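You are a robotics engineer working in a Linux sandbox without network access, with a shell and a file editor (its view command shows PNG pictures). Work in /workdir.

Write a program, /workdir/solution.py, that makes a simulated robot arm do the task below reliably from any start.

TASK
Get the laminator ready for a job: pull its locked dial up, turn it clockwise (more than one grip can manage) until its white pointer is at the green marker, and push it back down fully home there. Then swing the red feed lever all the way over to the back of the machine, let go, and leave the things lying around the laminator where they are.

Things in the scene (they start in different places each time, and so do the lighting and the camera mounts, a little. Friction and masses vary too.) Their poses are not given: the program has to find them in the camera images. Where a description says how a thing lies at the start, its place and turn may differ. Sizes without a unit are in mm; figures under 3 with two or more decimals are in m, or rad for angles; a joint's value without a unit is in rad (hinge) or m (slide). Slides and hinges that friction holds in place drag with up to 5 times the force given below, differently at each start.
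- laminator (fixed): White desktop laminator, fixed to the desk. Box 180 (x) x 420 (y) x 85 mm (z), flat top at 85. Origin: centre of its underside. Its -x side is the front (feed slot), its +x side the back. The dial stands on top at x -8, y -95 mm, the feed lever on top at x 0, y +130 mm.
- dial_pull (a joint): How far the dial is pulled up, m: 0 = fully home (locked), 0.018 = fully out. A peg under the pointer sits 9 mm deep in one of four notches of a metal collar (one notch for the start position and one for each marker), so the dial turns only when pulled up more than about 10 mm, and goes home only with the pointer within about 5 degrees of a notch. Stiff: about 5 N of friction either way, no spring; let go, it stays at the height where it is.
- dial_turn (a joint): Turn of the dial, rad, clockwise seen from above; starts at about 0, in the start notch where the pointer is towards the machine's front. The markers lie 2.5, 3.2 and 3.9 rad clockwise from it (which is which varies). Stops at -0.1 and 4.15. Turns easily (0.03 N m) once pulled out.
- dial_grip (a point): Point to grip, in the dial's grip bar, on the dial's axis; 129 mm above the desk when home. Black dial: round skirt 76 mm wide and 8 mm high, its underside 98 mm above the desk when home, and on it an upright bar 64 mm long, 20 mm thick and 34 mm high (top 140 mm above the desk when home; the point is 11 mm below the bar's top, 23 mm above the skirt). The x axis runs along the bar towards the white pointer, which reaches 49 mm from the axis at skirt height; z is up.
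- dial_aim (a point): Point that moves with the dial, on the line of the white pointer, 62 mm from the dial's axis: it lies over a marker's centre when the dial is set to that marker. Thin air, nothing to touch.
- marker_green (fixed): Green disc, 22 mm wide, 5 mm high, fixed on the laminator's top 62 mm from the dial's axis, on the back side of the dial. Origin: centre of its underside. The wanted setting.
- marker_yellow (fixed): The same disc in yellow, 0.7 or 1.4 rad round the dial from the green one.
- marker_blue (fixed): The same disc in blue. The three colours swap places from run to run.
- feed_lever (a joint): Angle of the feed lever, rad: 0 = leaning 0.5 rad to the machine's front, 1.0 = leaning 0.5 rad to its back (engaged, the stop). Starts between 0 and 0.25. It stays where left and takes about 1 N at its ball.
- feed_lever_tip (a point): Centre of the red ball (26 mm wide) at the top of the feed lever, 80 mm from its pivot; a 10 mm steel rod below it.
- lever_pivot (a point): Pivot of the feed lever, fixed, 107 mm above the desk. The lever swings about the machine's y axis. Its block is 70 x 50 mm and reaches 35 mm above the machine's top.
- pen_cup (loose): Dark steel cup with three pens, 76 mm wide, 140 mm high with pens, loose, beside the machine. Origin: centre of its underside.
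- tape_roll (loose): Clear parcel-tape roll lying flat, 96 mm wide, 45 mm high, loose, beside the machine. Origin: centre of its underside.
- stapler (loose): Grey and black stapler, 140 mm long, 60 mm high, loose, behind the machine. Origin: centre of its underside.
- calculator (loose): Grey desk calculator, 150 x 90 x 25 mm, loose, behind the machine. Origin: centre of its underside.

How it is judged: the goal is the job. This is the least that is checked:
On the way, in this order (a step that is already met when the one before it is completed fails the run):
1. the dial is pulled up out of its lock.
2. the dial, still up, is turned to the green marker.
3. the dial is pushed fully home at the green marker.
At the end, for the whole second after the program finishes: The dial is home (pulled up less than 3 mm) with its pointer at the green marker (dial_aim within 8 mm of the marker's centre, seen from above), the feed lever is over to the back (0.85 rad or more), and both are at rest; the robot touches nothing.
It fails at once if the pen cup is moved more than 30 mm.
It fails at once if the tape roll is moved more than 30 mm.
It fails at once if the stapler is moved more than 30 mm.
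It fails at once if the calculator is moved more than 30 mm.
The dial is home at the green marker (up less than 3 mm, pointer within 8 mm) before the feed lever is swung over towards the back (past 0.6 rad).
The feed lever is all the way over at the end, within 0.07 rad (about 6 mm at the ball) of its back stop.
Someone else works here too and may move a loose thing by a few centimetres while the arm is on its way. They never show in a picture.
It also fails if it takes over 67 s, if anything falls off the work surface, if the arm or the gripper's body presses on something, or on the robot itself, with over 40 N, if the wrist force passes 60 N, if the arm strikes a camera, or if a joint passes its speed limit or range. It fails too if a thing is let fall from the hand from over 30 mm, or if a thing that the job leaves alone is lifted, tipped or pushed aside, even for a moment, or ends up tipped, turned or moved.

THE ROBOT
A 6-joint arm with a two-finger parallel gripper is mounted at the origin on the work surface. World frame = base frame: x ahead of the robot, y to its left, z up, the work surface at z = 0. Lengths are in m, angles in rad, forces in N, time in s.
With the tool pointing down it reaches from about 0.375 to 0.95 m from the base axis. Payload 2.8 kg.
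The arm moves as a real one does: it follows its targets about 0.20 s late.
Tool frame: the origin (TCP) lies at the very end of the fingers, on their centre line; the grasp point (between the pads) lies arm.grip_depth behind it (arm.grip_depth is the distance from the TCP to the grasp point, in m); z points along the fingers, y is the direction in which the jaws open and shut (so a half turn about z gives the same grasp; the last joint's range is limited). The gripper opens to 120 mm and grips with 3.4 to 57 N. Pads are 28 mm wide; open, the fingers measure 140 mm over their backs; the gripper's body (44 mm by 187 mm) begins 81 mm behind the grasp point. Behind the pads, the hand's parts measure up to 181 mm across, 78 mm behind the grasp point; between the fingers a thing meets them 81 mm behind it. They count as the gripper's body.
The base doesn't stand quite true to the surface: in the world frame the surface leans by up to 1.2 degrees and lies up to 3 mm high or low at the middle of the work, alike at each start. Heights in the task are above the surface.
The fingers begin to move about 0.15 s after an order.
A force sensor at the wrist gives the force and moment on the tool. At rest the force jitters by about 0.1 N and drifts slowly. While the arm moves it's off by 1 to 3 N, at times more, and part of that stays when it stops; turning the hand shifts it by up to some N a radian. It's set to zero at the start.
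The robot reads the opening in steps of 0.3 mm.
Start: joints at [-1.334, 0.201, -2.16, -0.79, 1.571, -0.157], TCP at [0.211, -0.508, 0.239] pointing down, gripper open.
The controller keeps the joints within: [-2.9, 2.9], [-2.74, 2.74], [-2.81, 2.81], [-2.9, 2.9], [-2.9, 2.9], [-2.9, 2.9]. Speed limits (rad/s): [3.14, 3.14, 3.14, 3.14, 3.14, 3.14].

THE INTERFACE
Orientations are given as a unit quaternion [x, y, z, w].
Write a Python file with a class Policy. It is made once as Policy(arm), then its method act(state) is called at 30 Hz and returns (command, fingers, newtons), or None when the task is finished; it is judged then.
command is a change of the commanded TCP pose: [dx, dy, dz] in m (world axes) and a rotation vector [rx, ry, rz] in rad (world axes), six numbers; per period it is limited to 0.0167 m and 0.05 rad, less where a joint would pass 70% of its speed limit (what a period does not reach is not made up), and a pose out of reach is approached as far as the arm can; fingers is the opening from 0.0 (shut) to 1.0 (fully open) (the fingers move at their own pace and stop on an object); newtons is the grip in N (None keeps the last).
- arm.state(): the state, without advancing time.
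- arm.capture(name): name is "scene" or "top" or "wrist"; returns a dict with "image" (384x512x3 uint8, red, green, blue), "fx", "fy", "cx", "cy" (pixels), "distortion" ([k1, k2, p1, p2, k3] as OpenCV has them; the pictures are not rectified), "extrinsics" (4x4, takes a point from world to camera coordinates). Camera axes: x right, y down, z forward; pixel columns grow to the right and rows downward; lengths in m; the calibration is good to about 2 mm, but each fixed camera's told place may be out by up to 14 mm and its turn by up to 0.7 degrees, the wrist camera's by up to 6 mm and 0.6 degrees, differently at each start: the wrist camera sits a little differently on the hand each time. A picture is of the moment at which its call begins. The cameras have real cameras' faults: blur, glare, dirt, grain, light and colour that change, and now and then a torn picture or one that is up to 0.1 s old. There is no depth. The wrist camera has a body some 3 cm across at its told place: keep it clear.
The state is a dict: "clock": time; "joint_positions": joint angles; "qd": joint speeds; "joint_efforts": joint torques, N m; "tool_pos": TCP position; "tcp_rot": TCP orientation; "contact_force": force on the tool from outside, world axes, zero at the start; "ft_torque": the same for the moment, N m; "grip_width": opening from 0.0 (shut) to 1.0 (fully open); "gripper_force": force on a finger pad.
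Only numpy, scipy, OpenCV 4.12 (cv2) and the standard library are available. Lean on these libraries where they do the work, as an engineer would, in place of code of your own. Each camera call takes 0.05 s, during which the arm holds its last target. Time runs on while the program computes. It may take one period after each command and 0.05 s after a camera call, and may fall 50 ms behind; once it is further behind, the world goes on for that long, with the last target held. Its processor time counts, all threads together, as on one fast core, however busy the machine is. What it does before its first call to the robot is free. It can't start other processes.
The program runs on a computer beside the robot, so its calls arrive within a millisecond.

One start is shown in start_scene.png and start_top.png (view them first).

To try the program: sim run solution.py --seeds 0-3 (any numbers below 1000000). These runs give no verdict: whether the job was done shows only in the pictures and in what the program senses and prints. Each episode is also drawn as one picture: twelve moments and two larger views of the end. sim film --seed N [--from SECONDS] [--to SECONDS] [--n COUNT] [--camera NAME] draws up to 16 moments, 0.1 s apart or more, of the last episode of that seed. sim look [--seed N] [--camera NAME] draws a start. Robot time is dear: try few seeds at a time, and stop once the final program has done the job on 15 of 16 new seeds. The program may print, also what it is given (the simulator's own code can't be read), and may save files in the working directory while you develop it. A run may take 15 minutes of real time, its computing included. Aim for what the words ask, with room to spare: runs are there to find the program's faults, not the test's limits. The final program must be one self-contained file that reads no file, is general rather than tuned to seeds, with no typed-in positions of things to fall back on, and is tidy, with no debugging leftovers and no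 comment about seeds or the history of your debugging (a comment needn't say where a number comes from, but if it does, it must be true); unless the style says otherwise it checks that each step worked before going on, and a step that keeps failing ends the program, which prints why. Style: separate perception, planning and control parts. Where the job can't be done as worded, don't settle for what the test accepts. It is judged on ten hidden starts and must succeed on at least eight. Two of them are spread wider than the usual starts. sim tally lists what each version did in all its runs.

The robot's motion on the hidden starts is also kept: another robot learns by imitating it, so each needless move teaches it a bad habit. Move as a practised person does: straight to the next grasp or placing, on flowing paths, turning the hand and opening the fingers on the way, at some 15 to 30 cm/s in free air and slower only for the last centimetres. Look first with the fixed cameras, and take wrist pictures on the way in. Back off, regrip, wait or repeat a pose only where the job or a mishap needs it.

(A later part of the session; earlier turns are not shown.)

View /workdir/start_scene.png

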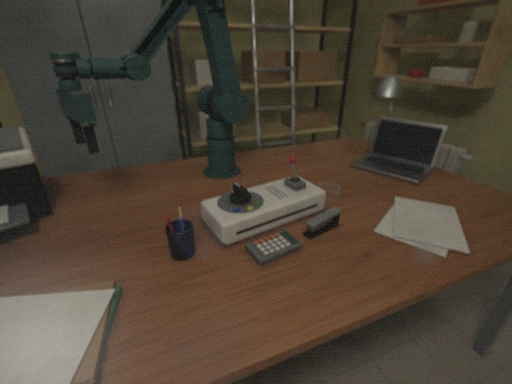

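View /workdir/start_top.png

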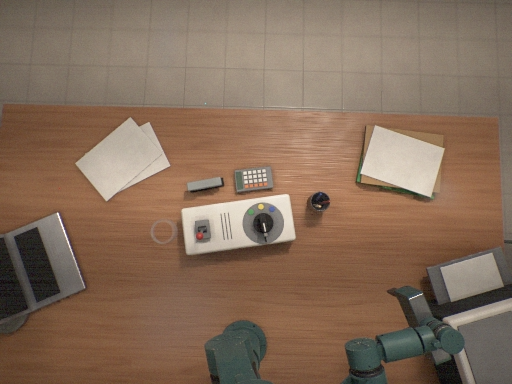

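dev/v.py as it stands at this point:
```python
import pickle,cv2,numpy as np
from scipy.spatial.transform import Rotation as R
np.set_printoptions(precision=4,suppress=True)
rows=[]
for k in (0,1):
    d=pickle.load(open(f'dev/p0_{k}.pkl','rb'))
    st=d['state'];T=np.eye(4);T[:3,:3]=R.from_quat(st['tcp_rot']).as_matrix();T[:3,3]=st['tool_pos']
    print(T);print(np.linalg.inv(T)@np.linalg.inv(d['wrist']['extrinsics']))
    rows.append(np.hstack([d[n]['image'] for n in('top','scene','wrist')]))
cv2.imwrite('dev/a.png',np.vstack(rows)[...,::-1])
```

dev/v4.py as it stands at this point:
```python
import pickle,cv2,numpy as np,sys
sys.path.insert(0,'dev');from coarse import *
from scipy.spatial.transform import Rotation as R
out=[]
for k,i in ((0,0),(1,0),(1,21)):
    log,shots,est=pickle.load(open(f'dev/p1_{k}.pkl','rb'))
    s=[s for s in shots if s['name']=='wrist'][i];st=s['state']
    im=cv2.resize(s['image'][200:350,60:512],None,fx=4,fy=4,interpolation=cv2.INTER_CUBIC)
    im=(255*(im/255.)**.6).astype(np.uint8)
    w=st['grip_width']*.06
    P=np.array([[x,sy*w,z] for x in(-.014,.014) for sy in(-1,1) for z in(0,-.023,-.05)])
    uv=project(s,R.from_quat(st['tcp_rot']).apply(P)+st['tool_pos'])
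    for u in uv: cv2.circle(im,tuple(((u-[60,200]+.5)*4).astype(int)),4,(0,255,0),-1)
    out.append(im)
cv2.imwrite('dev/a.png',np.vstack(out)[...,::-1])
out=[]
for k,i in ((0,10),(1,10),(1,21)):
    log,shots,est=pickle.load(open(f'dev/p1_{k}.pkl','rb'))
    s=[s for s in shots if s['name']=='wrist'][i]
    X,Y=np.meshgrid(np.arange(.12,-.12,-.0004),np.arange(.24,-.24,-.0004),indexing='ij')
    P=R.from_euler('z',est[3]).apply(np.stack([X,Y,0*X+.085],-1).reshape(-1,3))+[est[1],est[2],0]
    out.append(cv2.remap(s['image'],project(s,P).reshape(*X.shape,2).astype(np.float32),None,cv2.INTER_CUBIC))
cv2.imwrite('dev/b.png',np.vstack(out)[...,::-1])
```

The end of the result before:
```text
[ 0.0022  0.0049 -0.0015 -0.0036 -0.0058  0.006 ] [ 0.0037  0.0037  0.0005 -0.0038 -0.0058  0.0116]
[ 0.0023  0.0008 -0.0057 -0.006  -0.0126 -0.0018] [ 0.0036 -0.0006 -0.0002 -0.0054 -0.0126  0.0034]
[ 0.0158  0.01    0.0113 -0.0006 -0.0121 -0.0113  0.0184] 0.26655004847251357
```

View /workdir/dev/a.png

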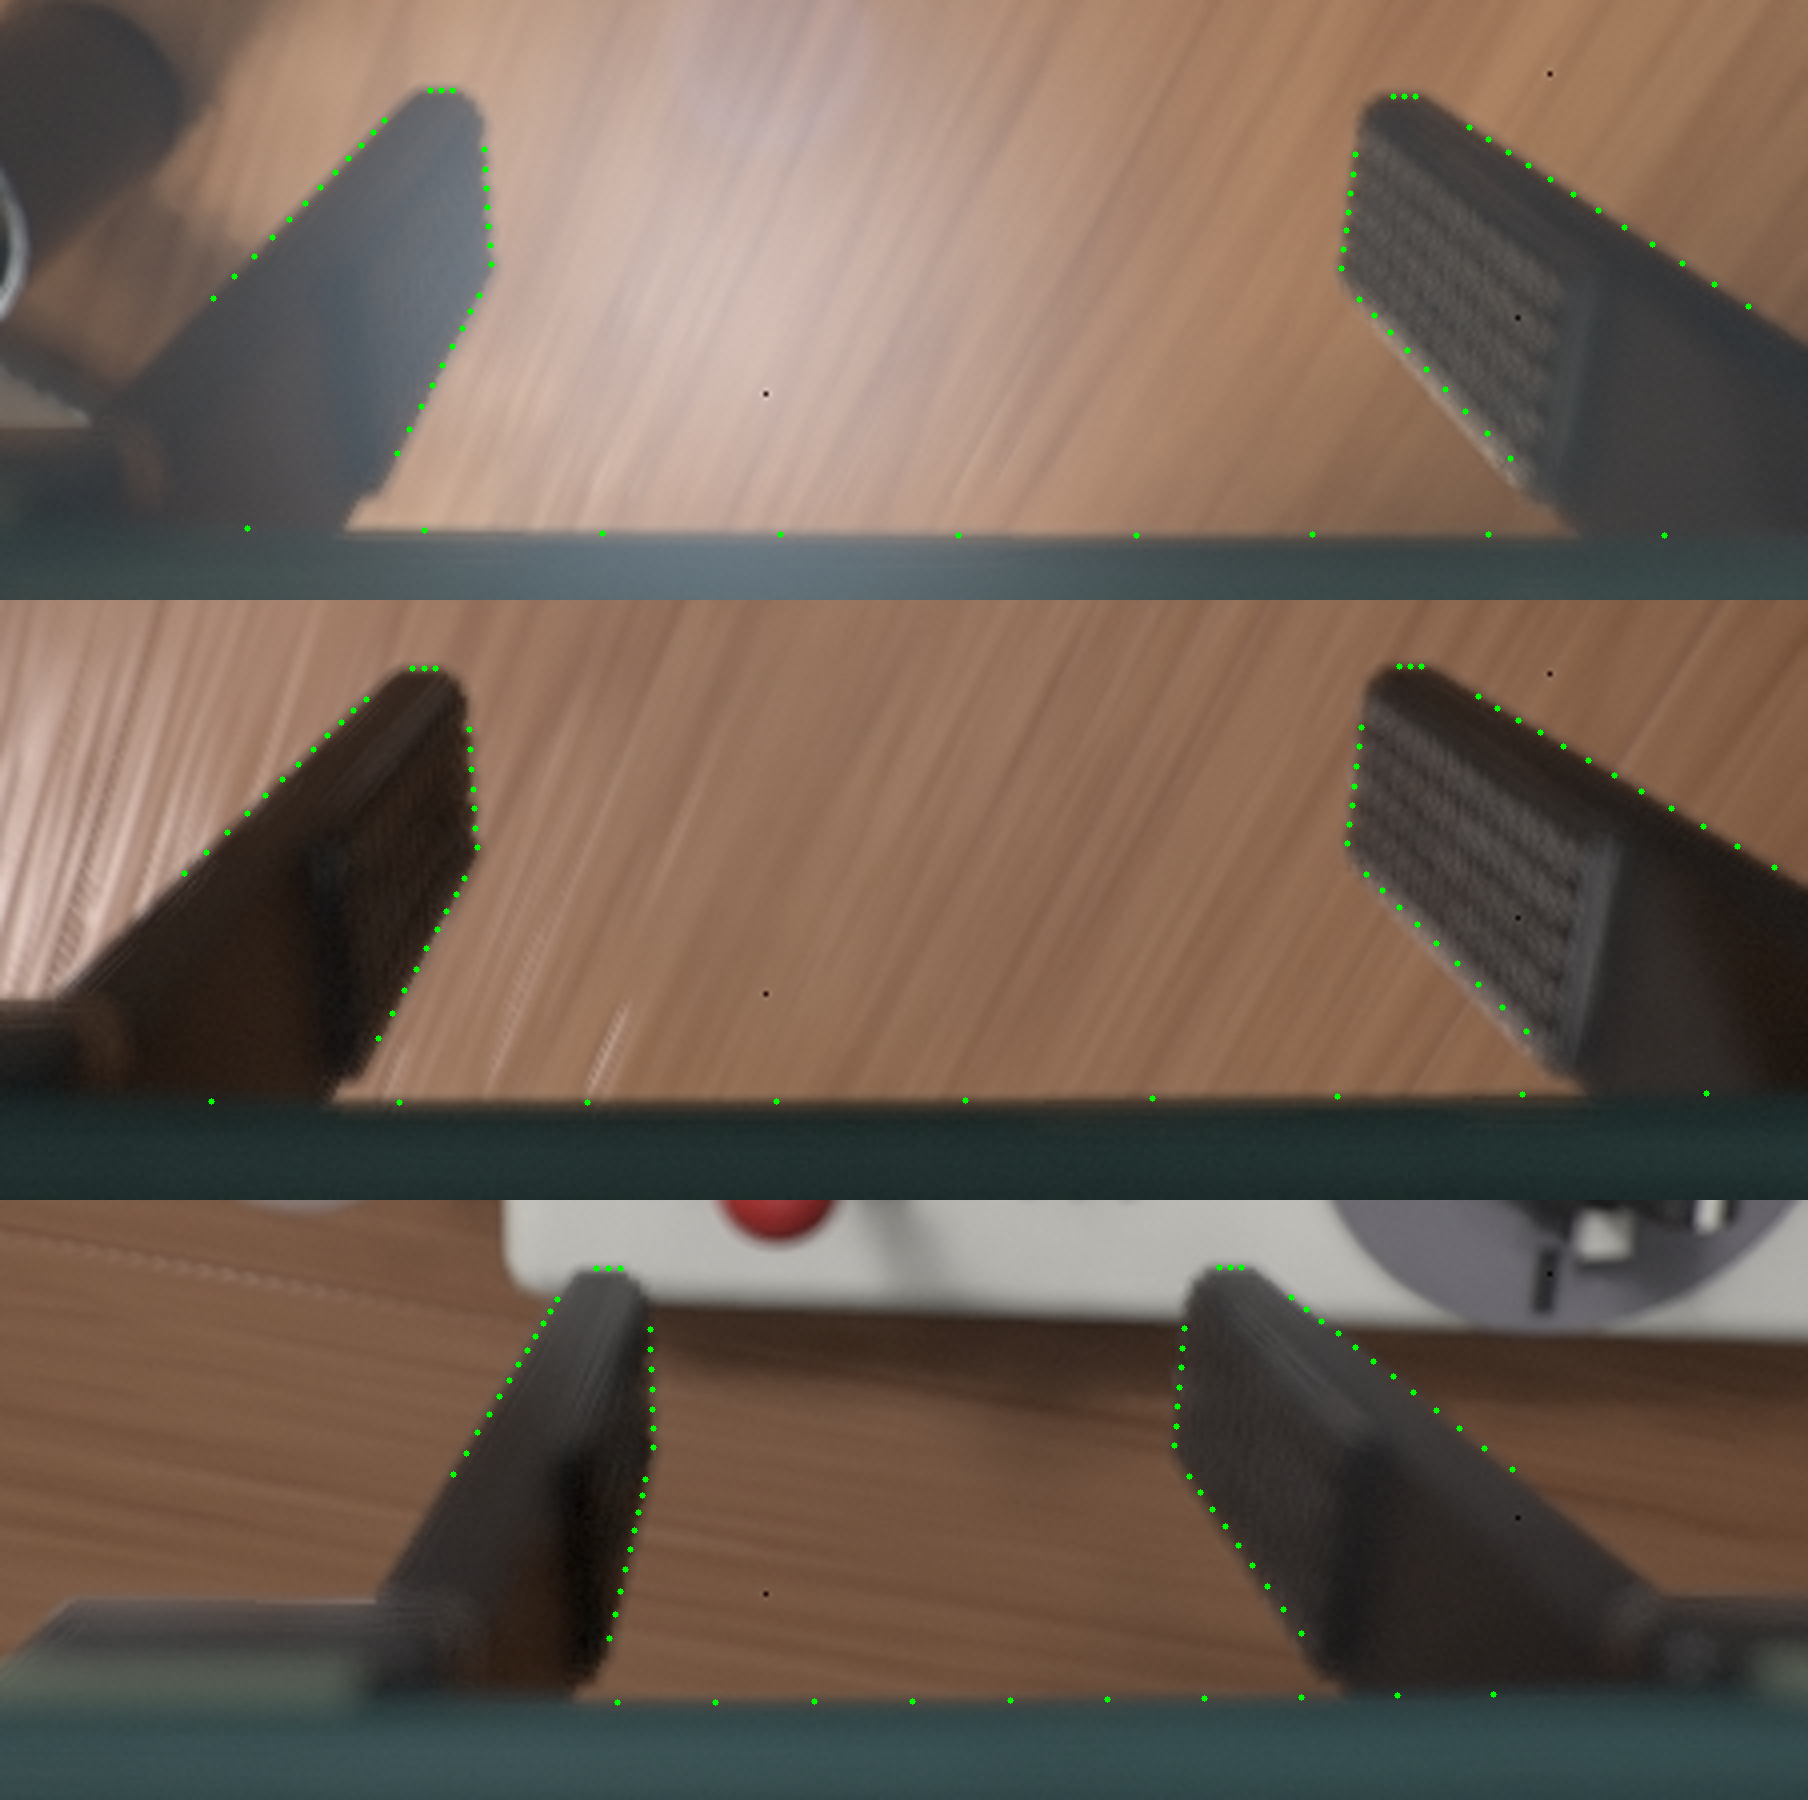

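```bash
cd /workdir; cat > solution.py <<'E'
"""Set the laminator's dial to the green marker, then swing its feed lever back.

Perception finds the machine with a fixed camera and refines it with the wrist
camera, whose mount is calibrated on the fingers' outline. Planning turns the
machine's pose into grips and paths. Control follows them and checks each step.
Units are m, rad, N and s.
"""
from dataclasses import dataclass

import cv2
import numpy as np
from scipy.ndimage import gaussian_filter1d
from scipy.optimize import least_squares
from scipy.spatial.transform import Rotation

UP = np.array([0.0, 0.0, 1.0])

# The machine. Its frame lies on its top, on the dial's axis, with x to the back.
TOP_HEIGHT = 0.085
BODY_CENTRE = np.array([0.008, 0.095, 0.0])
PLATE_RADIUS = 0.078                    # grey plate under the dial
VENT_LINES = (0.125, 0.139, 0.153)      # y of the three dark slots
MARKER_TURNS = np.array([2.5, 3.2, 3.9])
START_BEARING = 3.2                     # of the pointer in the start notch
MARKER_ORBIT, MARKER_RADIUS = 0.062, 0.0106
DIAL_GRIP = np.array([0.0, 0.0, 0.044])
BAR_TOP, BAR_WIDTH = 0.055, 0.020
LEVER_PIVOT = np.array([0.008, 0.225, 0.022])
LEVER_LENGTH, LEVER_LEAN, LEVER_STOP = 0.080, 0.5, 1.0
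BALL_WIDTH = 0.026

# The robot.
START_TARGET = np.array([0.211, -0.508, 0.2385])
FULL_OPENING = 0.120
SHOULDER_OFFSET = 0.086                 # of the tool from the arm's plane
WRIST_RANGE = 2.78                      # usable part of the last joint's range
ARM_LAG = 0.2


class Failure(Exception):
    """A step that could not be done; it ends the program."""


def heading(angle):
    """Level unit vectors for an angle or an array of angles."""
    return np.stack([np.cos(angle), np.sin(angle), np.zeros_like(angle)], -1)


def rigid(shift, rotation):
    matrix = np.eye(4)
    matrix[:3, :3], matrix[:3, 3] = rotation, shift
    return matrix


def yaw_matrix(yaw):
    c, s = np.cos(yaw), np.sin(yaw)
    return np.array([[c, -s, 0.0], [s, c, 0.0], [0.0, 0.0, 1.0]])


def ball_at(angle):
    """Centre of the lever's ball in the machine's frame."""
    lean = np.asarray(angle) - LEVER_LEAN
    return LEVER_PIVOT + LEVER_LENGTH * np.stack([np.sin(lean), 0 * lean, np.cos(lean)], -1)


@dataclass
class Pose:
    """A level frame in the world."""
    pos: np.ndarray
    yaw: float

    def matrix(self):
        return rigid(self.pos, yaw_matrix(self.yaw))

    def world(self, point):
        return self.pos + yaw_matrix(self.yaw) @ point


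# ---------------------------------------------------------------- perception

class View:
    """A picture and its camera. `frame` takes the given points to the world."""

    def __init__(self, shot):
        self.image = shot["image"].astype(np.float32)
        self.extrinsics = np.asarray(shot["extrinsics"])
        self.focal = np.array([shot["fx"], shot["fy"]])
        self.centre = np.array([shot["cx"], shot["cy"]])
        self.distortion = shot["distortion"]

    def project(self, points, frame):
        matrix = self.extrinsics @ frame
        local = points @ matrix[:3, :3].T + matrix[:3, 3]
        depth = np.maximum(local[..., 2], 1e-3)
        x, y = np.clip(local[..., 0] / depth, -1.1, 1.1), np.clip(local[..., 1] / depth, -1.1, 1.1)
        k1, k2, p1, p2, k3 = self.distortion
        r2 = x * x + y * y
        radial = 1 + r2 * (k1 + r2 * (k2 + r2 * k3))
        u = x * radial + 2 * p1 * x * y + p2 * (r2 + 2 * x * x)
        v = y * radial + 2 * p2 * x * y + p1 * (r2 + 2 * y * y)
        return np.stack([u, v], -1) * self.focal + self.centre

    def colours(self, pixels):
        return cv2.remap(self.image, pixels.astype(np.float32), None, cv2.INTER_LINEAR,
                         borderMode=cv2.BORDER_REPLICATE)

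    def plan(self, xs, ys, frame):
        """Whiteness over a grid on the plane z = 0 of the frame, indexed [x, y]."""
        grid = np.stack(np.meshgrid(xs, ys, [0.0], indexing="ij"), -1)[:, :, 0]
        return cv2.GaussianBlur(self.colours(self.project(grid, frame)).min(2), (0, 0), 0.6)


class Outline:
    """Points on a model's edges, with the way along and across each edge."""
    STEP, SPOT, LINE = range(3)         # brighter outside, more colourful inside, dark line

    def __init__(self, *parts):
        self.points, self.along, self.across, self.kind = map(np.concatenate, zip(*parts))

    @staticmethod
    def segment(start, end, across, count, kind=STEP):
        along = np.subtract(end, start)
        return (np.linspace(start, end, count), np.tile(along / np.linalg.norm(along), (count, 1)),
                np.tile(across, (count, 1)), np.full(count, kind))

    @staticmethod
    def arc(centre, radius, half_angle, count, kind=STEP):
        angles = np.linspace(-half_angle, half_angle, count)
        return (centre + radius * heading(angles), heading(angles + np.pi / 2), heading(angles),
                np.full(count, kind))

    def in_view(self, view, frame):
        """Pixels of the points, and the edges' outward normals in the picture."""
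        pixels = view.project(self.points, frame)
        along = view.project(self.points + 1e-3 * self.along, frame) - pixels
        across = view.project(self.points + 1e-3 * self.across, frame) - pixels
        normals = along[:, ::-1] * [-1, 1] / (np.linalg.norm(along, axis=1, keepdims=True) + 1e-9)
        return pixels, normals * np.sign((normals * across).sum(1, keepdims=True))

    def search(self, view, frame, reach):
        """The strongest edge within `reach` pixels of each point: pixels, normals, found."""
        pixels, normals = self.in_view(view, frame)
        margin = 10
        offsets = 0.5 * np.arange(-2 * reach - margin, 2 * reach + margin + 1)
        strips = view.colours(pixels[:, None] + normals[:, None] * offsets[:, None])
        grey = strips[..., :2].mean(2)
        response = np.choose(self.kind[:, None], [
            gaussian_filter1d(grey, 2, order=1),
            -gaussian_filter1d(np.ptp(strips, axis=2), 2, order=1),
            4 * gaussian_filter1d(grey, 3, order=2)])
        peak = response[:, margin:-margin].argmax(1) + margin
        before, top, after = (response[np.arange(len(peak)), peak + i] for i in (-1, 0, 1))
        offset = offsets[peak] + 0.25 * (before - after) / np.minimum(before - 2 * top + after, -1e-6)
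        inside = np.all((pixels > 6) & (pixels < np.array(view.image.shape[1::-1]) - 6), axis=1)
        found = inside & (top > 0.8) & (top >= before) & (top >= after)
        return pixels + normals * offset[:, None], normals, found

    def fit(self, view, frame_of, params, spread, reaches):
        """Fit frame_of(params) to the picture. Returns params and the points that agree."""
        guess = params
        for reach in reaches:
            edges, normals, found = self.search(view, frame_of(params), reach)

            def misses(p):
                return ((view.project(self.points, frame_of(p)) - edges) * normals).sum(1)

            params = least_squares(lambda p: np.r_[misses(p)[found], (p - guess) / spread], params,
                                   loss="cauchy", f_scale=reach / 4, x_scale=spread,
                                   ftol=1e-3, max_nfev=8).x
        return params, found & (np.abs(misses(params)) < 1.0)


MARKER_CENTRES = MARKER_ORBIT * heading(START_BEARING - MARKER_TURNS) + 0.004 * UP
MACHINE_OUTLINE = Outline(
    Outline.arc(0.0005 * UP, PLATE_RADIUS, 2.6, 50),
    *(Outline.arc(centre, MARKER_RADIUS, 2.85, 11, Outline.SPOT) for centre in MARKER_CENTRES),
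    *(Outline.segment((-0.03, y, 0.0005), (0.05, y, 0.0005), (0, 1, 0), 8, Outline.LINE)
      for y in VENT_LINES))


def hand_outline(opening):
    """Silhouette of the fingers and palm as the wrist camera sees it, in the tool frame."""
    w = opening / 2
    finger = [((0.0158, w + 0.003, -0.001), (0.0158, w + 0.006, -0.001), (1, 0, 0), 4),
              ((0.014, w + 0.010, -0.008), (0.014, w + 0.0113, -0.055), (0, 1, 0), 12),
              ((0.007, w - 0.0006, 0), (-0.010, w - 0.0006, 0), (0, -1, 0), 8),
              ((-0.0121, w, -0.005), (-0.0113, w, -0.042), (-1, 0, 0), 6)]
    sides = [Outline.segment(*(np.multiply(v, (1, side, 1)) for v in vectors), count)
             for side in (1, -1) for *vectors, count in finger]
    palm = Outline.segment((0.0184, 0.018 - w, -0.0925), (0.0184, w - 0.022, -0.0925), (1, 0, 0), 10)
    return Outline(*sides, palm)


def machine_look(x, y):
    """Rough whiteness of the machine's top at points of its frame, and where that is known."""
    dx, dy, radius = np.abs(x - BODY_CENTRE[0]), np.abs(y - BODY_CENTRE[1]), np.hypot(x, y)
    block = (dx < 0.035) & (np.abs(y - LEVER_PIVOT[1]) < 0.025)
    look = np.select([radius < 0.038, radius < PLATE_RADIUS, block, (dx < 0.09) & (dy < 0.21)],
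                     [0.15, 0.45, 0.4, 1.0], 0.3)
    return look.astype(np.float32), (dx < 0.115) & (dy < 0.235)


class MachineFinder:
    """Finds the machine anywhere in the arm's reach in a fixed camera's picture."""
    CELL, HALF = 0.006, 42
    XS, YS = np.arange(0.05, 1.2, CELL), np.arange(-0.7, 0.7, CELL)
    YAWS = np.radians(np.arange(-180, 180, 4))

    def __init__(self):
        span = self.CELL * np.arange(-self.HALF, self.HALF + 1)
        grid = np.stack(np.meshgrid(span, span, [0.0], indexing="ij"), -1)[:, :, 0]
        self.templates = []
        for yaw in self.YAWS:
            local = grid @ yaw_matrix(yaw) + BODY_CENTRE
            look, known = machine_look(local[..., 0], local[..., 1])
            look = (look - look[known].mean()) * known
            self.templates.append((look / np.linalg.norm(look), known))

    def find(self, view):
        """The best pose and its correlation with the picture."""
        plan = view.plan(self.XS, self.YS, Pose(TOP_HEIGHT * UP, 0.0).matrix())
        matches = []
        for yaw, (look, known) in zip(self.YAWS, self.templates):
            _, peak, _, (j, i) = cv2.minMaxLoc(cv2.matchTemplate(plan, look, cv2.TM_CCORR))
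            patch = plan[i:i + len(look), j:j + len(look)][known]
            matches.append((peak / (np.linalg.norm(patch - patch.mean()) + 1e-6), yaw, i, j))
        score, yaw, i, j = max(matches)
        centre = Pose(np.array([self.XS[i + self.HALF], self.YS[j + self.HALF], TOP_HEIGHT]), yaw)
        return Pose(centre.world(-BODY_CENTRE), yaw), score


def mount_matrix(params):
    return rigid(params[:3], cv2.Rodrigues(params[3:])[0])


def fit_mount(view, tool, opening):
    """The wrist camera's mounting error (in its own frame) from the hand's outline, or None."""
    outline = hand_outline(opening)
    pixels, normals = outline.in_view(view, tool)
    grey = cv2.GaussianBlur(view.image[..., 0], (0, 0), 2.5)
    slope = cv2.merge([cv2.Sobel(grey, -1, 1, 0), cv2.Sobel(grey, -1, 0, 1)])
    shifts = np.mgrid[-22:23:2, -22:23:2].reshape(2, -1).T
    slopes = cv2.remap(slope, (shifts[:, None] + pixels).astype(np.float32), None, cv2.INTER_LINEAR)
    shift = shifts[np.tanh((slopes * normals).sum(2) / 30).sum(1).argmax()]
    depth = (view.extrinsics @ tool)[2, 3]
    world_from_camera = np.linalg.inv(view.extrinsics)
    params, agree = outline.fit(
        view, lambda p: world_from_camera @ mount_matrix(p) @ view.extrinsics @ tool,
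        np.r_[shift / view.focal * depth, np.zeros(4)], np.repeat([0.01, 0.005], 3), (12, 6, 3))
    return params if agree.mean() > 0.65 else None


def fit_machine(view, guess):
    """The machine's pose from a wrist picture, given a guess within 5 cm, or None."""
    cell, half, slack = 0.003, 32, 18
    span = cell * np.arange(-half - slack, half + slack + 1)
    look, _ = machine_look(*np.meshgrid(span[slack:-slack], span[slack:-slack], indexing="ij"))
    match = cv2.matchTemplate(view.plan(span, span, guess.matrix()), look, cv2.TM_CCOEFF_NORMED)
    j, i = cv2.minMaxLoc(match)[3]
    start = np.r_[guess.world(cell * np.array([i - slack, j - slack, 0])), guess.yaw]
    params, agree = MACHINE_OUTLINE.fit(view, lambda p: Pose(p[:3], p[3]).matrix(), start,
                                        np.array([0.01, 0.01, 0.01, 0.05]), (8, 4, 2))
    counts = np.bincount(MACHINE_OUTLINE.kind[agree], minlength=3)
    if counts[Outline.STEP] < 20 or counts[Outline.SPOT] < 12 or counts.sum() < 50:
        return None
    return Pose(params[:3], params[3])


def marker_greenness(view, machine):
    """How green each marker is, with the colour of the light taken from the white top."""
    ring = heading(np.linspace(0, 2 * np.pi, 12, endpoint=False))
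    spots = view.colours(view.project(MARKER_CENTRES[:, None] + 0.005 * ring, machine.matrix()))
    rim = (PLATE_RADIUS + 0.008) * heading(np.linspace(-1.5, 1.5, 20))
    white = np.median(view.colours(view.project(rim[None], machine.matrix()))[0], axis=0)
    red, green, blue = (np.median(spots, axis=1) / white).T
    return green - np.maximum(red, blue)


def pointer_turn(view, machine):
    """The dial's turn from the white stripe on its bar when it is home, or None."""
    turns = np.arange(-0.3, 4.4, 0.02)
    along = heading(START_BEARING - turns)[:, None]
    across = heading(START_BEARING - turns + np.pi / 2)[:, None]
    stripe = along * np.linspace(0.012, 0.028, 9)[:, None] + BAR_TOP * UP
    left, middle, right = (view.colours(view.project(stripe + side * across, machine.matrix())).min(2)
                           for side in (-0.006, 0.0, 0.006))
    contrast = np.median(middle - np.maximum(left, right), axis=1)
    if contrast.max() < 20:
        return None
    bright = (contrast > contrast.max() / 2) & (np.abs(turns - turns[contrast.argmax()]) < 0.3)
    return np.average(turns[bright], weights=contrast[bright])


def find_ball(view, machine):
    """The lever's angle and the ball's offset along the machine's y, or None."""
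    frame = machine.matrix()
    track = view.project(ball_at(np.linspace(-0.1, LEVER_STOP + 0.1, 25)), frame)
    depth = (view.extrinsics @ frame @ np.r_[ball_at(LEVER_LEAN), 1.0])[2]
    radius = view.focal[0] * BALL_WIDTH / 2 / depth
    red, green, blue = cv2.split(cv2.GaussianBlur(view.image, (0, 0), 1.0))
    # Wood is reddish too, but unlike the ball it has much more green than blue.
    redness = (red - green - 1.5 * np.maximum(green - blue, 0)) / (red + 30)
    near = np.zeros(redness.shape, np.uint8)
    cv2.polylines(near, [track.round().astype(np.int32)], False, 1, int(4 * radius))
    if not near.any():
        return None
    level = max(0.1, 0.45 * np.percentile(redness[near > 0], 96))
    blobs, _ = cv2.findContours((redness > level) * near, cv2.RETR_EXTERNAL, cv2.CHAIN_APPROX_NONE)
    if not blobs:
        return None
    hull = cv2.convexHull(max(blobs, key=cv2.contourArea))
    centre, size = cv2.minEnclosingCircle(hull)
    if not 0.8 < size / radius < 1.3 or cv2.contourArea(hull) < 0.72 * np.pi * size ** 2:
        return None
    angle, aside = least_squares(
        lambda p: view.project(ball_at(p[0]) + [0, p[1], 0], frame) - centre, [LEVER_LEAN, 0.0]).x
    return (angle, aside) if abs(aside) < 0.012 else None


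class Perception:
    """Takes the pictures and keeps the best estimate of the machine."""

    def __init__(self, arm):
        self.arm = arm
        self.finder = MachineFinder()
        self.machine = None
        self.mounts, self.fits, self.balls = [], [], []
        self.greenness = np.zeros(3)

    def survey(self):
        for camera in ("top", "top", "scene", "top", "scene"):
            self.machine, score = self.finder.find(View(self.arm.capture(camera)))
            if score > 0.7:
                return
        raise Failure("the fixed cameras do not show the laminator")

    def calibrate(self):
        state = self.arm.state()
        tool = rigid(state["tool_pos"], Rotation.from_quat(state["tcp_rot"]).as_matrix())
        mount = fit_mount(View(self.arm.capture("wrist")), tool, state["grip_width"] * FULL_OPENING)
        if mount is not None:
            self.mounts.append(mount)

    def wrist_view(self):
        view = View(self.arm.capture("wrist"))
        if self.mounts:
            view.extrinsics = mount_matrix(np.median(self.mounts, axis=0)) @ view.extrinsics
        return view

    def look_at_dial(self):
        view = self.wrist_view()
        fit = fit_machine(view, self.machine)
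        if fit is not None:
            self.fits.append(np.r_[fit.pos, fit.yaw])
            self.greenness += marker_greenness(view, fit)
            # A median, since a late picture from a moving hand misplaces the machine.
            best = np.median(self.fits[-3:], axis=0)
            self.machine = Pose(best[:3], best[3])

    def dial_is_sure(self):
        """Whether at least two of the latest pictures agree on the dial's place."""
        gaps = [np.linalg.norm(fit[:2] - self.machine.pos[:2]) for fit in self.fits[-3:]]
        return sum(gap < 0.001 for gap in gaps) >= 2

    def green_turn(self):
        second, best = np.sort(self.greenness)[-2:] / len(self.fits)
        if best < 0.02 or best - second < 0.03:
            raise Failure("no marker is clearly the green one")
        return MARKER_TURNS[self.greenness.argmax()]

    def read_dial(self):
        view = self.wrist_view()
        return pointer_turn(view, fit_machine(view, self.machine) or self.machine)

    def look_at_lever(self):
        ball = find_ball(self.wrist_view(), self.machine)
        if ball is not None:
            self.balls.append(ball)

    def lever(self):
        """The lever's angle and the ball's side offset; mid-range of its start until seen."""
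        return np.median(self.balls[-3:], axis=0) if self.balls else np.array([0.125, 0.0])

    def lever_is_sure(self):
        gaps = np.abs(np.reshape(self.balls[-3:], (-1, 2)) - self.lever())
        return np.all(gaps < [0.02, 0.0015], axis=1).sum() >= 2


# ------------------------------------------------------------------ planning

TRAVEL_SPEED, CLIMB_SPEED, TURN_SPEED = 0.29, 0.16, 1.42        # peak values
RAMP_TIME = 0.45


class Stroke:
    """Progress from 0 to 1 at a steady speed, with smooth ramps at both ends."""

    def __init__(self, duration, start=0.0):
        self.start, self.duration, self.end = start, duration, start + duration
        self.ramp = min(RAMP_TIME, duration / 2)

    @classmethod
    def covering(cls, seconds_at_speed, start=0.0):
        return cls(max(seconds_at_speed, 0.1) + RAMP_TIME, start)

    def __call__(self, time):
        def ramped(t):
            phase = np.clip(t / self.ramp, 0, 1)
            return self.ramp * (phase - np.sin(np.pi * phase) / np.pi) / 2 + max(t - self.ramp, 0)

        cruise = self.duration - self.ramp
        return (ramped(time - self.start) - ramped(time - self.start - cruise)) / cruise


class Flight:
    """One flowing path up, across and down onto a goal that may still be refined."""

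    def __init__(self, start, goal, height, lift_first):
        self.start, self.height = start, height
        self.rise = Stroke.covering(abs(height - start.pos[2]) / CLIMB_SPEED)
        self.cross = Stroke.covering(max(np.linalg.norm((goal.pos - start.pos)[:2]) / TRAVEL_SPEED,
                                         abs(goal.yaw - start.yaw) / TURN_SPEED), lift_first)
        self.sink = Stroke(0.6 + (height - goal.pos[2]) / CLIMB_SPEED, self.cross.end - 0.4)

    def at(self, time, goal):
        pos = self.start.pos + self.cross(time) * (goal.pos - self.start.pos)
        pos[2] = (self.start.pos[2] + self.rise(time) * (self.height - self.start.pos[2])
                  + self.sink(time) * (goal.pos[2] - self.height))
        return Pose(pos, self.start.yaw + self.cross(time) * (goal.yaw - self.start.yaw))

    def hold_sink(self, time):
        self.sink = Stroke(self.sink.duration, max(self.sink.start, time))


def wrist_joint(pose):
    """The last joint's angle with the tool pointing down at this pose."""
    x, y = pose.pos[:2]
    return np.arctan2(y, x) - np.arcsin(SHOULDER_OFFSET / np.hypot(x, y)) - pose.yaw


def half_turns(grip, yaw_now):
    """The multiple of pi to add to a grip's yaw: within the wrist's range, and nearest."""
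    options = [turn for turn in np.pi * np.arange(-3, 4)
               if abs(wrist_joint(Pose(grip.pos, grip.yaw + turn))) < WRIST_RANGE]
    return min(options, key=lambda turn: abs(grip.yaw + turn - yaw_now))


def dial_grip(machine, depth):
    """Jaws across the bar of the dial in its start notch."""
    return Pose(machine.world(DIAL_GRIP) - depth * UP, machine.yaw + START_BEARING)


def ball_grip(machine, angle, aside, depth):
    """Jaws along the lever's axle, so that the ball can turn between the pads."""
    return Pose(machine.world(ball_at(angle) + [0, aside, 0]) - depth * UP, machine.yaw)


def dial_strokes(grip, turn):
    """The clockwise turn split into the fewest grips that the wrist allows (one or two)."""
    room = WRIST_RANGE - wrist_joint(grip)
    if turn <= room:
        return [turn]
    first = min(room, max(turn / 2, np.pi - WRIST_RANGE - wrist_joint(grip)))
    return [first, turn - first]


# ------------------------------------------------------------------- control

class Hand:
    """Keeps the commanded pose and turns moves into commands. Moves are generators."""
    MAX_STEP, MAX_TURN, MAX_JOINT_STEP = 0.014, 0.0495, 0.066
    GIVE_RATE, GIVE_FROM = 0.0003, 2.0      # m/s of yielding per N beyond a dead band
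    FORCE_LIMIT = 45.0

    def __init__(self):
        self.state = self.target = None
        self.opening, self.newtons = FULL_OPENING, 20.0
        self.force_zero, self.torque_zero = np.zeros(3), 0.0
        self.give = np.zeros(3)

    def sense(self, state):
        self.state = state
        if self.target is None:
            joints = state["joint_positions"]
            self.target = Pose(START_TARGET.copy(), joints[0] - joints[5])

    @property
    def time(self):
        return self.state["clock"]

    @property
    def pos(self):
        return np.asarray(self.state["tool_pos"])

    @property
    def yaw_error(self):
        x_axis = Rotation.from_quat(self.state["tcp_rot"]).apply([1.0, 0.0, 0.0])
        local = x_axis @ yaw_matrix(self.target.yaw)
        return np.arctan2(local[1], local[0])

    @property
    def width(self):
        return self.state["grip_width"] * FULL_OPENING

    @property
    def force(self):
        return self.state["contact_force"] - self.force_zero

    @property
    def torque(self):
        return self.state["ft_torque"][2] - self.torque_zero

    def tare(self):
        self.force_zero = np.array(self.state["contact_force"])
        self.torque_zero = self.state["ft_torque"][2]

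    def step(self, pose):
        """The command towards a pose, small enough for the controller to do all of it."""
        move, turn = pose.pos - self.target.pos, pose.yaw - self.target.yaw
        excess = max(1.0, np.linalg.norm(move) / self.MAX_STEP, abs(turn) / self.MAX_TURN,
                     abs(wrist_joint(pose) - wrist_joint(self.target)) / self.MAX_JOINT_STEP)
        self.target = Pose(self.target.pos + move / excess, self.target.yaw + turn / excess)
        return np.r_[move, 0.0, 0.0, turn] / excess, self.opening / FULL_OPENING, self.newtons

    def follow(self, path, duration, soft=(), until=lambda: False):
        """Follow path(t), yielding to forces along the `soft` axes. True if `until` ended it."""
        began, give, axes = self.time, np.zeros(3), np.reshape(soft, (-1, 3))
        while not until():
            elapsed = min(self.time - began + 1 / 30, duration)
            loads = axes @ self.force
            give += self.GIVE_RATE / 30 * (loads - np.clip(loads, -self.GIVE_FROM, self.GIVE_FROM)) @ axes
            pose = path(elapsed)
            yield self.step(Pose(pose.pos + give, pose.yaw))
            if elapsed >= duration and abs(pose.yaw - self.target.yaw) < 1e-6:
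                return False
        return True

    def shift(self, move, turn, stroke, linger=0.0, **options):
        """Move and turn from the present target, then linger while the arm catches up."""
        start = self.target
        return (yield from self.follow(
            lambda t: Pose(start.pos + stroke(t) * move, start.yaw + stroke(t) * turn),
            stroke.end + linger, **options))

    def wait(self, duration, **options):
        start = self.target
        return (yield from self.follow(lambda t: start, duration, **options))

    def fly(self, flight, goal, look, seen, sure):
        """Follow a flight while look() refines goal(); sink once seen(), end there once sure()."""
        began, last_look, aim = self.time, -np.inf, goal()
        self.tare()
        while True:
            time = self.time - began + 1 / 30
            gap = np.linalg.norm(goal().pos - self.pos)
            there = time > flight.sink.end and gap < 0.002 and abs(self.yaw_error) < 0.02
            if there and sure():
                return
            if not seen():
                flight.hold_sink(time)
            if time > flight.cross.end + 6.0:
                raise Failure("the hand does not reach its grip" if sure()
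                              else "the wrist camera does not show the thing to grip")
            if np.linalg.norm(self.force) > 20.0:
                raise Failure("the hand met something on its way")
            latest = goal()
            aim = Pose(aim.pos + 0.2 * (latest.pos - aim.pos), aim.yaw + 0.2 * (latest.yaw - aim.yaw))
            yield self.step(flight.at(time, aim))
            if self.time - last_look > 0.2 and (time < flight.sink.end - 0.25 or not sure()):
                last_look = self.time
                look()

    def grip(self, width, newtons, soft):
        """Close on a thing of this width, centring on it. True if it is held."""
        self.tare()
        start, opening, self.newtons = self.target, self.opening, newtons
        closing = Stroke(0.45)

        def path(time):
            self.opening = opening + closing(time) * (width - 0.012 - opening)
            return start

        def held():
            return abs(self.width - width) < 0.003 and self.state["gripper_force"] > 0.7 * newtons

        return (yield from self.follow(path, 1.5, soft=soft, until=held))

    def release(self, opening, clear):
        """Open the fingers, and go on as soon as they are `clear` wide."""
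        self.opening = opening
        if not (yield from self.wait(1.5, until=lambda: self.width > clear)):
            raise Failure("the fingers do not open")


class Job:
    """The steps of the task, each checked before the next."""
    LEVEL = np.eye(3)[:2]
    DIAL_OPENING, REGRIP_OPENING, BALL_OPENING = 0.066, 0.092, 0.060
    DIAL_NEWTONS, BALL_NEWTONS = 48.0, 12.0
    PULL, FREE_ABOVE = 0.016, 0.0125
    TRIES = 3

    def __init__(self, arm):
        self.depth = arm.grip_depth
        self.eyes, self.hand = Perception(arm), Hand()
        self.home_height = None

    def run(self):
        self.eyes.survey()
        yield self.hand.step(self.hand.target)
        yield from self.reach_dial()
        turn = self.eyes.green_turn()
        yield from self.grip_dial()
        self.home_height = self.hand.pos[2]
        yield from self.pull_dial()
        yield from self.turn_dial(turn)
        yield from self.seat_dial(turn)
        yield from self.swing_lever()

    def reach_dial(self):
        eyes, hand = self.eyes, self.hand
        flip = half_turns(dial_grip(eyes.machine, self.depth), hand.target.yaw)

        def goal():
            grip = dial_grip(eyes.machine, self.depth)
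            return Pose(grip.pos, grip.yaw + flip)

        def look():
            distance = np.linalg.norm((hand.pos - eyes.machine.pos)[:2])
            if distance < 0.16:
                hand.opening = self.DIAL_OPENING
                eyes.look_at_dial()
            elif len(eyes.mounts) < 3:
                eyes.calibrate()

        flight = Flight(hand.target, goal(), hand.target.pos[2], lift_first=0.0)
        yield from hand.fly(flight, goal, look, lambda: bool(eyes.fits), eyes.dial_is_sure)

    def grip_dial(self):
        hand = self.hand
        for _ in range(self.TRIES):
            if (yield from hand.grip(BAR_WIDTH, self.DIAL_NEWTONS, self.LEVEL)):
                return
            yield from hand.release(self.DIAL_OPENING, 0.05)
        raise Failure("the fingers do not close on the dial's bar")

    def lift(self):
        """How far the hand has raised the dial."""
        return self.hand.pos[2] - self.home_height

    def pull_dial(self):
        hand = self.hand

        def strained():
            return -hand.force[2] > hand.FORCE_LIMIT

        rise = self.home_height + self.PULL - hand.target.pos[2]
        yield from hand.shift(rise * UP, 0.0, Stroke(0.7), soft=self.LEVEL, until=strained)
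        yield from hand.wait(1.5, soft=self.LEVEL,
                             until=lambda: strained() or self.lift() > self.FREE_ABOVE)
        if self.lift() < self.FREE_ABOVE:
            raise Failure("the dial does not come up out of its lock")

    def turn_dial(self, turn):
        hand = self.hand
        for index, stroke in enumerate(dial_strokes(hand.target, turn)):
            if index:
                yield from self.regrip_dial()
            yield from self.twist(hand.target.yaw - stroke)

    def twist(self, yaw):
        """Turn the held dial to a yaw of the hand; if the peg catches, pull a little further."""
        hand = self.hand
        for _ in range(self.TRIES):
            turn = yaw - hand.target.yaw
            caught = yield from hand.shift(np.zeros(3), turn, Stroke.covering(abs(turn) / TURN_SPEED),
                                           soft=self.LEVEL, until=lambda: abs(hand.torque) > 1.0)
            if not caught and (yield from hand.wait(1.0, soft=self.LEVEL,
                                                    until=lambda: abs(hand.yaw_error) < 0.015)):
                return
            yield from hand.shift(np.zeros(3), hand.yaw_error, Stroke(0.1), linger=0.4)
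            yield from hand.shift(0.002 * UP, 0.0, Stroke(0.3), linger=ARM_LAG, soft=self.LEVEL)
        raise Failure("the dial does not turn")

    def regrip_dial(self):
        """Let go of the raised dial, turn the open hand half a turn back round it, grip again."""
        hand = self.hand
        yield from hand.release(self.REGRIP_OPENING, 0.03)
        to_axis = np.r_[(dial_grip(self.eyes.machine, self.depth).pos - hand.target.pos)[:2], 0.0]
        yield from hand.shift(to_axis, np.pi, Stroke.covering(np.pi / TURN_SPEED))
        yield from self.grip_dial()

    def press_dial(self):
        """Push the held dial down until it is felt to stop. True if that is at home."""
        hand, drags = self.hand, []

        def stopped():
            if self.FREE_ABOVE - 0.0025 < self.lift() < self.PULL or len(drags) < 3:
                drags.append(hand.force[2])
            return hand.force[2] > min(max(max(drags), 6.0) + 10.0, hand.FORCE_LIMIT)

        start = hand.target
        drop = start.pos[2] - self.home_height - 0.001
        fast, creep = Stroke(0.8), 0.004

        def path(time):
            return Pose(start.pos - (drop * fast(time) + creep * max(time - 0.6, 0.0)) * UP, start.yaw)

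        felt = yield from hand.follow(path, 2.6, soft=self.LEVEL, until=stopped)
        return felt and self.lift() < 0.003

    def seat_dial(self, turn):
        """Push the dial home, feeling for the notch to either side if the peg lands beside it."""
        hand, yaw = self.hand, self.hand.target.yaw
        for offset in (0.0, -0.08, 0.08):
            if offset:
                yield from self.pull_dial()
                yield from self.twist(yaw + offset)
            if (yield from self.press_dial()):
                break
        else:
            raise Failure("the dial does not go home at the green marker")
        hand.opening = self.BALL_OPENING
        yield hand.step(hand.target)
        for _ in range(self.TRIES):
            seen = self.eyes.read_dial()
            if seen is not None and abs(seen - turn) < 0.25:
                break
        else:
            raise Failure("the pointer is not seen at the green marker")
        print(f"dial home: turned {seen:.2f} rad for green at {turn} rad, "
              f"{1000 * self.lift():.1f} mm from its first height")
        yield from hand.release(self.BALL_OPENING, 0.026)

    def swing_lever(self):
        eyes, hand = self.eyes, self.hand
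        height = eyes.machine.world(ball_at(LEVER_LEAN))[2] + 0.04
        flip = half_turns(ball_grip(eyes.machine, *eyes.lever(), self.depth), hand.target.yaw)
        sideways = heading(eyes.machine.yaw + np.pi / 2)

        def goal():
            grip = ball_grip(eyes.machine, *eyes.lever(), self.depth)
            return Pose(grip.pos, grip.yaw + flip)

        def look():
            if np.linalg.norm((hand.pos - goal().pos)[:2]) < 0.12:
                eyes.look_at_lever()

        for _ in range(self.TRIES):
            flight = Flight(hand.target, goal(), height, lift_first=0.3)
            yield from hand.fly(flight, goal, look, lambda: bool(eyes.balls), eyes.lever_is_sure)
            felt = False
            if (yield from hand.grip(BALL_WIDTH, self.BALL_NEWTONS, sideways)):
                felt = yield from self.carry_ball(sideways)
            yield from hand.release(self.BALL_OPENING, BALL_WIDTH + 0.008)
            yield from self.leave_lever(height)
            angle = eyes.lever()[0]
            if angle > LEVER_STOP - 0.05 or (felt and not eyes.balls):
                print(f"lever over: stop felt {felt}, angles seen {np.round(eyes.balls, 3).tolist()}")
                return
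        raise Failure("the feed lever does not stay at its back stop")

    def carry_ball(self, sideways):
        """Take the held ball along its arc and against the stop. True if the stop is felt."""
        hand, machine, start = self.hand, self.eyes.machine, self.hand.target
        first = self.eyes.lever()[0]
        fast, creep = Stroke(1.0), 0.12
        forward = yaw_matrix(machine.yaw) @ [np.cos(LEVER_LEAN), 0.0, -np.sin(LEVER_LEAN)]

        def path(time):
            angle = first + (LEVER_STOP - 0.03 - first) * fast(time) + creep * max(time - 0.8, 0.0)
            return Pose(start.pos + machine.world(ball_at(angle)) - machine.world(ball_at(first)),
                        start.yaw)

        def stopped():
            at_stop = start.pos + machine.world(ball_at(LEVER_STOP)) - machine.world(ball_at(first))
            push = -hand.force @ forward
            return push > 30.0 or (push > 9.0 and (at_stop - hand.pos) @ forward < 0.004)

        return (yield from hand.follow(path, 2.0, soft=[sideways, UP], until=stopped))

    def leave_lever(self, height):
        """Rise clear of the ball, looking at it on the way."""
        eyes, hand = self.eyes, self.hand
        eyes.balls.clear()
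        rise = hand.shift((height - hand.target.pos[2]) * UP, 0.0, Stroke(0.75), linger=ARM_LAG + 0.1)
        for tick, command in enumerate(rise):
            yield command
            if tick % 6 == 0 and len(eyes.balls) < 3:
                eyes.look_at_lever()


class Policy:
    def __init__(self, arm):
        cv2.setNumThreads(1)
        self.job = Job(arm)
        self.commands = self.job.run()

    def act(self, state):
        self.job.hand.sense(state)
        try:
            return next(self.commands, None)
        except Failure as failure:
            print(f"stopped at {state['clock']:.1f} s: {failure}")
            return None
E
cat > dev/off.py <<'E'
import sys,pickle,time,numpy as np,cv2
sys.path.insert(0,'.');from solution import *
np.set_printoptions(precision=4,suppress=True,linewidth=200);cv2.setNumThreads(1)
F=MachineFinder()
for k in(0,1):
    d=pickle.load(open(f'dev/p0_{k}.pkl','rb'))
    for n in('top','scene'):print(n,F.find(View(d[n])))
    st=d['state'];print(fit_mount(View(d['wrist']),rigid(st['tool_pos'],Rotation.from_quat(st['tcp_rot']).as_matrix()),.12))
for k in(0,1):
    log,shots,est=pickle.load(open(f'dev/p1_{k}.pkl','rb'))
    t=time.process_time();m,sc=F.find(View(shots[0]));print(m,sc,time.process_time()-t,F.find(View(shots[1])))
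    w=[s for s in shots if s['name']=='wrist'];ms=[]
    for s in w[:5]:
        st=s['state'];t=time.process_time();ms.append(fit_mount(View(s),rigid(st['tool_pos'],Rotation.from_quat(st['tcp_rot']).as_matrix()),st['grip_width']*.12));print(ms[-1],time.process_time()-t)
    M=mount_matrix(np.median([x for x in ms if x is not None],0))
    for i,s in enumerate(w[5:]):
        v=View(s);v.extrinsics=M@v.extrinsics;t=time.process_time();f=fit_machine(v,m);t=time.process_time()-t
        print(i+5,s['state']['tool_pos'],f and (f.pos,round(f.yaw,4),marker_greenness(v,f),pointer_turn(v,f)),np.array(find_ball(v,f or m)),round(t,3))
E
python3 dev/off.py
```

```text
top (Pose(pos=array([ 0.5713, -0.0572,  0.085 ]), yaw=np.float64(0.13962634015954636)), np.float32(0.8526325))
scene (Pose(pos=array([ 0.5473, -0.0512,  0.085 ]), yaw=np.float64(0.13962634015954636)), np.float32(0.80151176))
[ 0.0026  0.0045 -0.0047 -0.0016 -0.0067 -0.0095]
top (Pose(pos=array([ 0.5425, -0.1155,  0.085 ]), yaw=np.float64(0.2792526803190927)), np.float32(0.87337893))
scene (Pose(pos=array([ 0.5785, -0.1395,  0.085 ]), yaw=np.float64(0.2792526803190927)), np.float32(0.7640978))
[-0.004   0.0033 -0.0041 -0.0012 -0.0013 -0.0055]
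Pose(pos=array([ 0.4781, -0.1291,  0.085 ]), yaw=np.float64(-0.2792526803190927)) 0.8863631 0.06733929400000016 (Pose(pos=array([ 0.4781, -0.1291,  0.085 ]), yaw=np.float64(-0.2792526803190927)), np.float32(0.7934524))
[ 0.001   0.0054 -0.0011  0.0003 -0.      0.0033] 0.03133529099999999
[ 0.001   0.0054 -0.0011  0.0003  0.0001  0.0032] 0.03222061399999987
[ 0.001   0.0054 -0.0011  0.0001  0.0002  0.0027] 0.03210634899999998
[ 0.001   0.0054 -0.0011  0.0003 -0.0002  0.0027] 0.03226877100000003
[ 0.0011  0.0054 -0.0011  0.0007 -0.0004  0.0031] 0.029688670999999944
5 [ 0.3382 -0.3334  0.2483] (array([ 0.472 , -0.1304,  0.0789]), np.float64(-0.2515), array([-0.1714,  0.14  , -0.0491], dtype=float32), None) None 0.021
6 [ 0.3935 -0.2577  0.2528] (array([ 0.4715, -0.1298,  0.0772]), np.float64(-0.2527), array([-0.25  ,  0.1677, -0.0745], dtype=float32), np.float64(0.030358065234595586)) None 0.022
7 [ 0.4371 -0.1914  0.2565] (array([ 0.4706, -0.1299,  0.0773]), np.float64(-0.253), array([-0.3007,  0.2009, -0.0796], dtype=float32), np.float64(0.009718316026706114)) None 0.02
8 [ 0.4675 -0.1506  0.2567] (array([ 0.4699, -0.13  ,  0.078 ]), np.float64(-0.2518), array([-0.3076,  0.2005, -0.0988], dtype=float32), np.float64(0.10730146880958054)) None 0.02
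9 [ 0.4795 -0.1344  0.2567] (array([ 0.4698, -0.13  ,  0.0779]), np.float64(-0.251), array([-0.3201,  0.2027, -0.102 ], dtype=float32), np.float64(0.007060505808293567)) None 0.02
10 [ 0.4809 -0.1326  0.2568] (array([ 0.4698, -0.13  ,  0.078 ]), np.float64(-0.2509), array([-0.3192,  0.2037, -0.1038], dtype=float32), np.float64(0.007498962404686552)) None 0.02
11 [ 0.4809 -0.1326  0.2565] (array([ 0.4698, -0.13  ,  0.0779]), np.float64(-0.2509), array([-0.3185,  0.2042, -0.1019], dtype=float32), np.float64(0.0076147086390001666)) None 0.02
12 [ 0.4827 -0.1335  0.2474] (array([ 0.4698, -0.13  ,  0.0779]), np.float64(-0.2518), array([-0.3185,  0.208 , -0.0982], dtype=float32), np.float64(-4.9811254413149606e-05)) None 0.021
13 [ 0.482  -0.1331  0.2168] (array([ 0.4699, -0.1302,  0.078 ]), np.float64(-0.2516), array([-0.318 ,  0.2031, -0.1011], dtype=float32), np.float64(0.0009286477632760958)) None 0.021
14 [ 0.4818 -0.133   0.1856] (array([ 0.4699, -0.1304,  0.078 ]), np.float64(-0.2516), array([-0.3201,  0.1909, -0.1035], dtype=float32), np.float64(0.002192985334164787)) None 0.022
15 [ 0.4809 -0.1326  0.1718] (array([ 0.47  , -0.1304,  0.0779]), np.float64(-0.2518), array([-0.3231,  0.1871, -0.1038], dtype=float32), np.float64(0.0015008797998279657)) None 0.022
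16 [ 0.4808 -0.1326  0.2666] (array([ 0.4697, -0.1288,  0.0779]), np.float64(-0.2526), array([-0.2904,  0.137 , -0.1135], dtype=float32), np.float64(-2.8910375535612684e-05)) None 0.022
17 [ 0.4824 -0.1269  0.2674] (array([ 0.4697, -0.1286,  0.0802]), np.float64(-0.255), array([-0.291 ,  0.1552, -0.1171], dtype=float32), np.float64(-0.032318827256960156)) None 0.021
18 [ 0.4932 -0.0658  0.2683] (array([ 0.4688, -0.1292,  0.0776]), np.float64(-0.2518), array([-0.2864,  0.1431, -0.1131], dtype=float32), np.float64(0.000555086689102728)) None 0.022
19 [0.506  0.0323 0.2684] (array([ 0.468 , -0.1297,  0.0784]), np.float64(-0.2474), array([-0.3377,  0.1872, -0.0972], dtype=float32), np.float64(0.019925495166130704)) None 0.022
20 [0.5154 0.0861 0.2683] (array([ 0.4678, -0.1288,  0.0774]), np.float64(-0.2666), array([-0.3307,  0.1937, -0.1033], dtype=float32), np.float64(-0.018429780571322652)) [0.1846 0.0017] 0.021
21 [0.5178 0.0904 0.2667] (array([ 0.4677, -0.1296,  0.0777]), np.float64(-0.2527), array([-0.3332,  0.192 , -0.1061], dtype=float32), np.float64(-0.036288485409717776)) [0.2275 0.0012] 0.022
22 [0.5178 0.0904 0.2668] (array([ 0.4676, -0.1296,  0.0777]), np.float64(-0.2533), array([-0.3319,  0.1932, -0.1023], dtype=float32), np.float64(-0.036310190967030524)) [0.227  0.0013] 0.021
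Pose(pos=array([ 0.5593, -0.0872,  0.085 ]), yaw=np.float64(0.13962634015954636)) 0.8818117 0.05249391700000006 (Pose(pos=array([ 0.5773, -0.0812,  0.085 ]), yaw=np.float64(0.13962634015954636)), np.float32(0.65437615))
[ 0.001   0.0009 -0.0054 -0.0063 -0.0064 -0.0046] 0.019641302000000138
[ 0.001   0.0009 -0.0054 -0.0064 -0.0065 -0.0047] 0.022854177000000142
[ 0.0006  0.001  -0.0053 -0.0057 -0.004  -0.0051] 0.022184998999999817
[ 0.0008  0.0009 -0.0054 -0.0057 -0.0053 -0.0047] 0.022203499000000182
[ 0.0012  0.001  -0.0053 -0.0053 -0.007  -0.0045] 0.023709382999999917
5 [ 0.377  -0.314   0.2486] None None 0.016
6 [ 0.4467 -0.2275  0.2536] (array([ 0.5581, -0.0742,  0.0782]), np.float64(0.1385), array([-0.0798, -0.2419,  0.2206], dtype=float32), np.float64(0.03083755743131082)) None 0.017
7 [ 0.5063 -0.1561  0.2567] (array([ 0.5571, -0.0738,  0.0779]), np.float64(0.1357), array([-0.1023, -0.3155,  0.2463], dtype=float32), np.float64(0.009545549460903687)) None 0.015
8 [ 0.5461 -0.1103  0.2568] (array([ 0.5565, -0.0737,  0.0779]), np.float64(0.1356), array([-0.1522, -0.3264,  0.2525], dtype=float32), np.float64(0.007722434631667775)) None 0.017
9 [ 0.5618 -0.0921  0.2566] (array([ 0.5562, -0.0736,  0.0779]), np.float64(0.1353), array([-0.1536, -0.3283,  0.2567], dtype=float32), np.float64(0.0003562952097644432)) None 0.017
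10 [ 0.5638 -0.0898  0.2568] (array([ 0.5562, -0.0736,  0.0779]), np.float64(0.1354), array([-0.1521, -0.3305,  0.259 ], dtype=float32), np.float64(0.0006007317767811476)) None 0.016
11 [ 0.5638 -0.0898  0.2565] (array([ 0.5562, -0.0736,  0.0777]), np.float64(0.1354), array([-0.156 , -0.3298,  0.2582], dtype=float32), np.float64(0.0007502151358940702)) None 0.016
12 [ 0.5661 -0.0904  0.2479] (array([ 0.5562, -0.0736,  0.0779]), np.float64(0.1357), array([-0.1544, -0.3329,  0.2574], dtype=float32), np.float64(0.0002152433042748961)) None 0.016
13 [ 0.5647 -0.09    0.2166] (array([ 0.5561, -0.0739,  0.0779]), np.float64(0.1362), array([-0.1547, -0.336 ,  0.2607], dtype=float32), np.float64(0.0015249926932374227)) None 0.015
14 [ 0.5643 -0.0899  0.1856] (array([ 0.556 , -0.0741,  0.0779]), np.float64(0.1359), array([-0.1546, -0.3334,  0.2573], dtype=float32), np.float64(0.0036438517093254127)) None 0.014
15 [ 0.5639 -0.0898  0.1718] (array([ 0.556 , -0.0741,  0.0778]), np.float64(0.1358), array([-0.1576, -0.3331,  0.2591], dtype=float32), np.float64(-0.0011606957347656843)) None 0.016
16 [ 0.5637 -0.0898  0.2666] (array([ 0.5552, -0.0736,  0.0776]), np.float64(0.1359), array([-0.1495, -0.3238,  0.2504], dtype=float32), np.float64(0.012038771151634917)) None 0.018
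17 [ 0.5647 -0.0849  0.2696] (array([ 0.5552, -0.0736,  0.0774]), np.float64(0.1351), array([-0.151 , -0.3242,  0.2495], dtype=float32), np.float64(0.011156757424677003)) None 0.015
18 [ 0.5462 -0.0248  0.268 ] (array([ 0.5549, -0.0741,  0.0774]), np.float64(0.1367), array([-0.1515, -0.3252,  0.2506], dtype=float32), np.float64(0.011872209087222188)) None 0.018
19 [0.5196 0.0711 0.2683] (array([ 0.5545, -0.0741,  0.0783]), np.float64(0.1392), array([-0.1572, -0.3464,  0.2569], dtype=float32), np.float64(0.00938364736025685)) None 0.014
20 [0.5049 0.1237 0.2683] (array([ 0.5541, -0.0736,  0.0784]), np.float64(0.1365), array([-0.1559, -0.3284,  0.2495], dtype=float32), np.float64(-0.007009240927196273)) [0.1879 0.0001] 0.016
21 [0.5031 0.1279 0.2672] (array([ 0.554 , -0.0735,  0.0783]), np.float64(0.1363), array([-0.1609, -0.3282,  0.2495], dtype=float32), np.float64(-0.007424454244376073)) [0.1892 0.0002] 0.016
22 [0.5031 0.1279 0.2672] (array([ 0.554 , -0.0735,  0.0783]), np.float64(0.1364), array([-0.1564, -0.3322,  0.2488], dtype=float32), np.float64(-0.008739699508563249)) [0.1876 0.0001] 0.018
```

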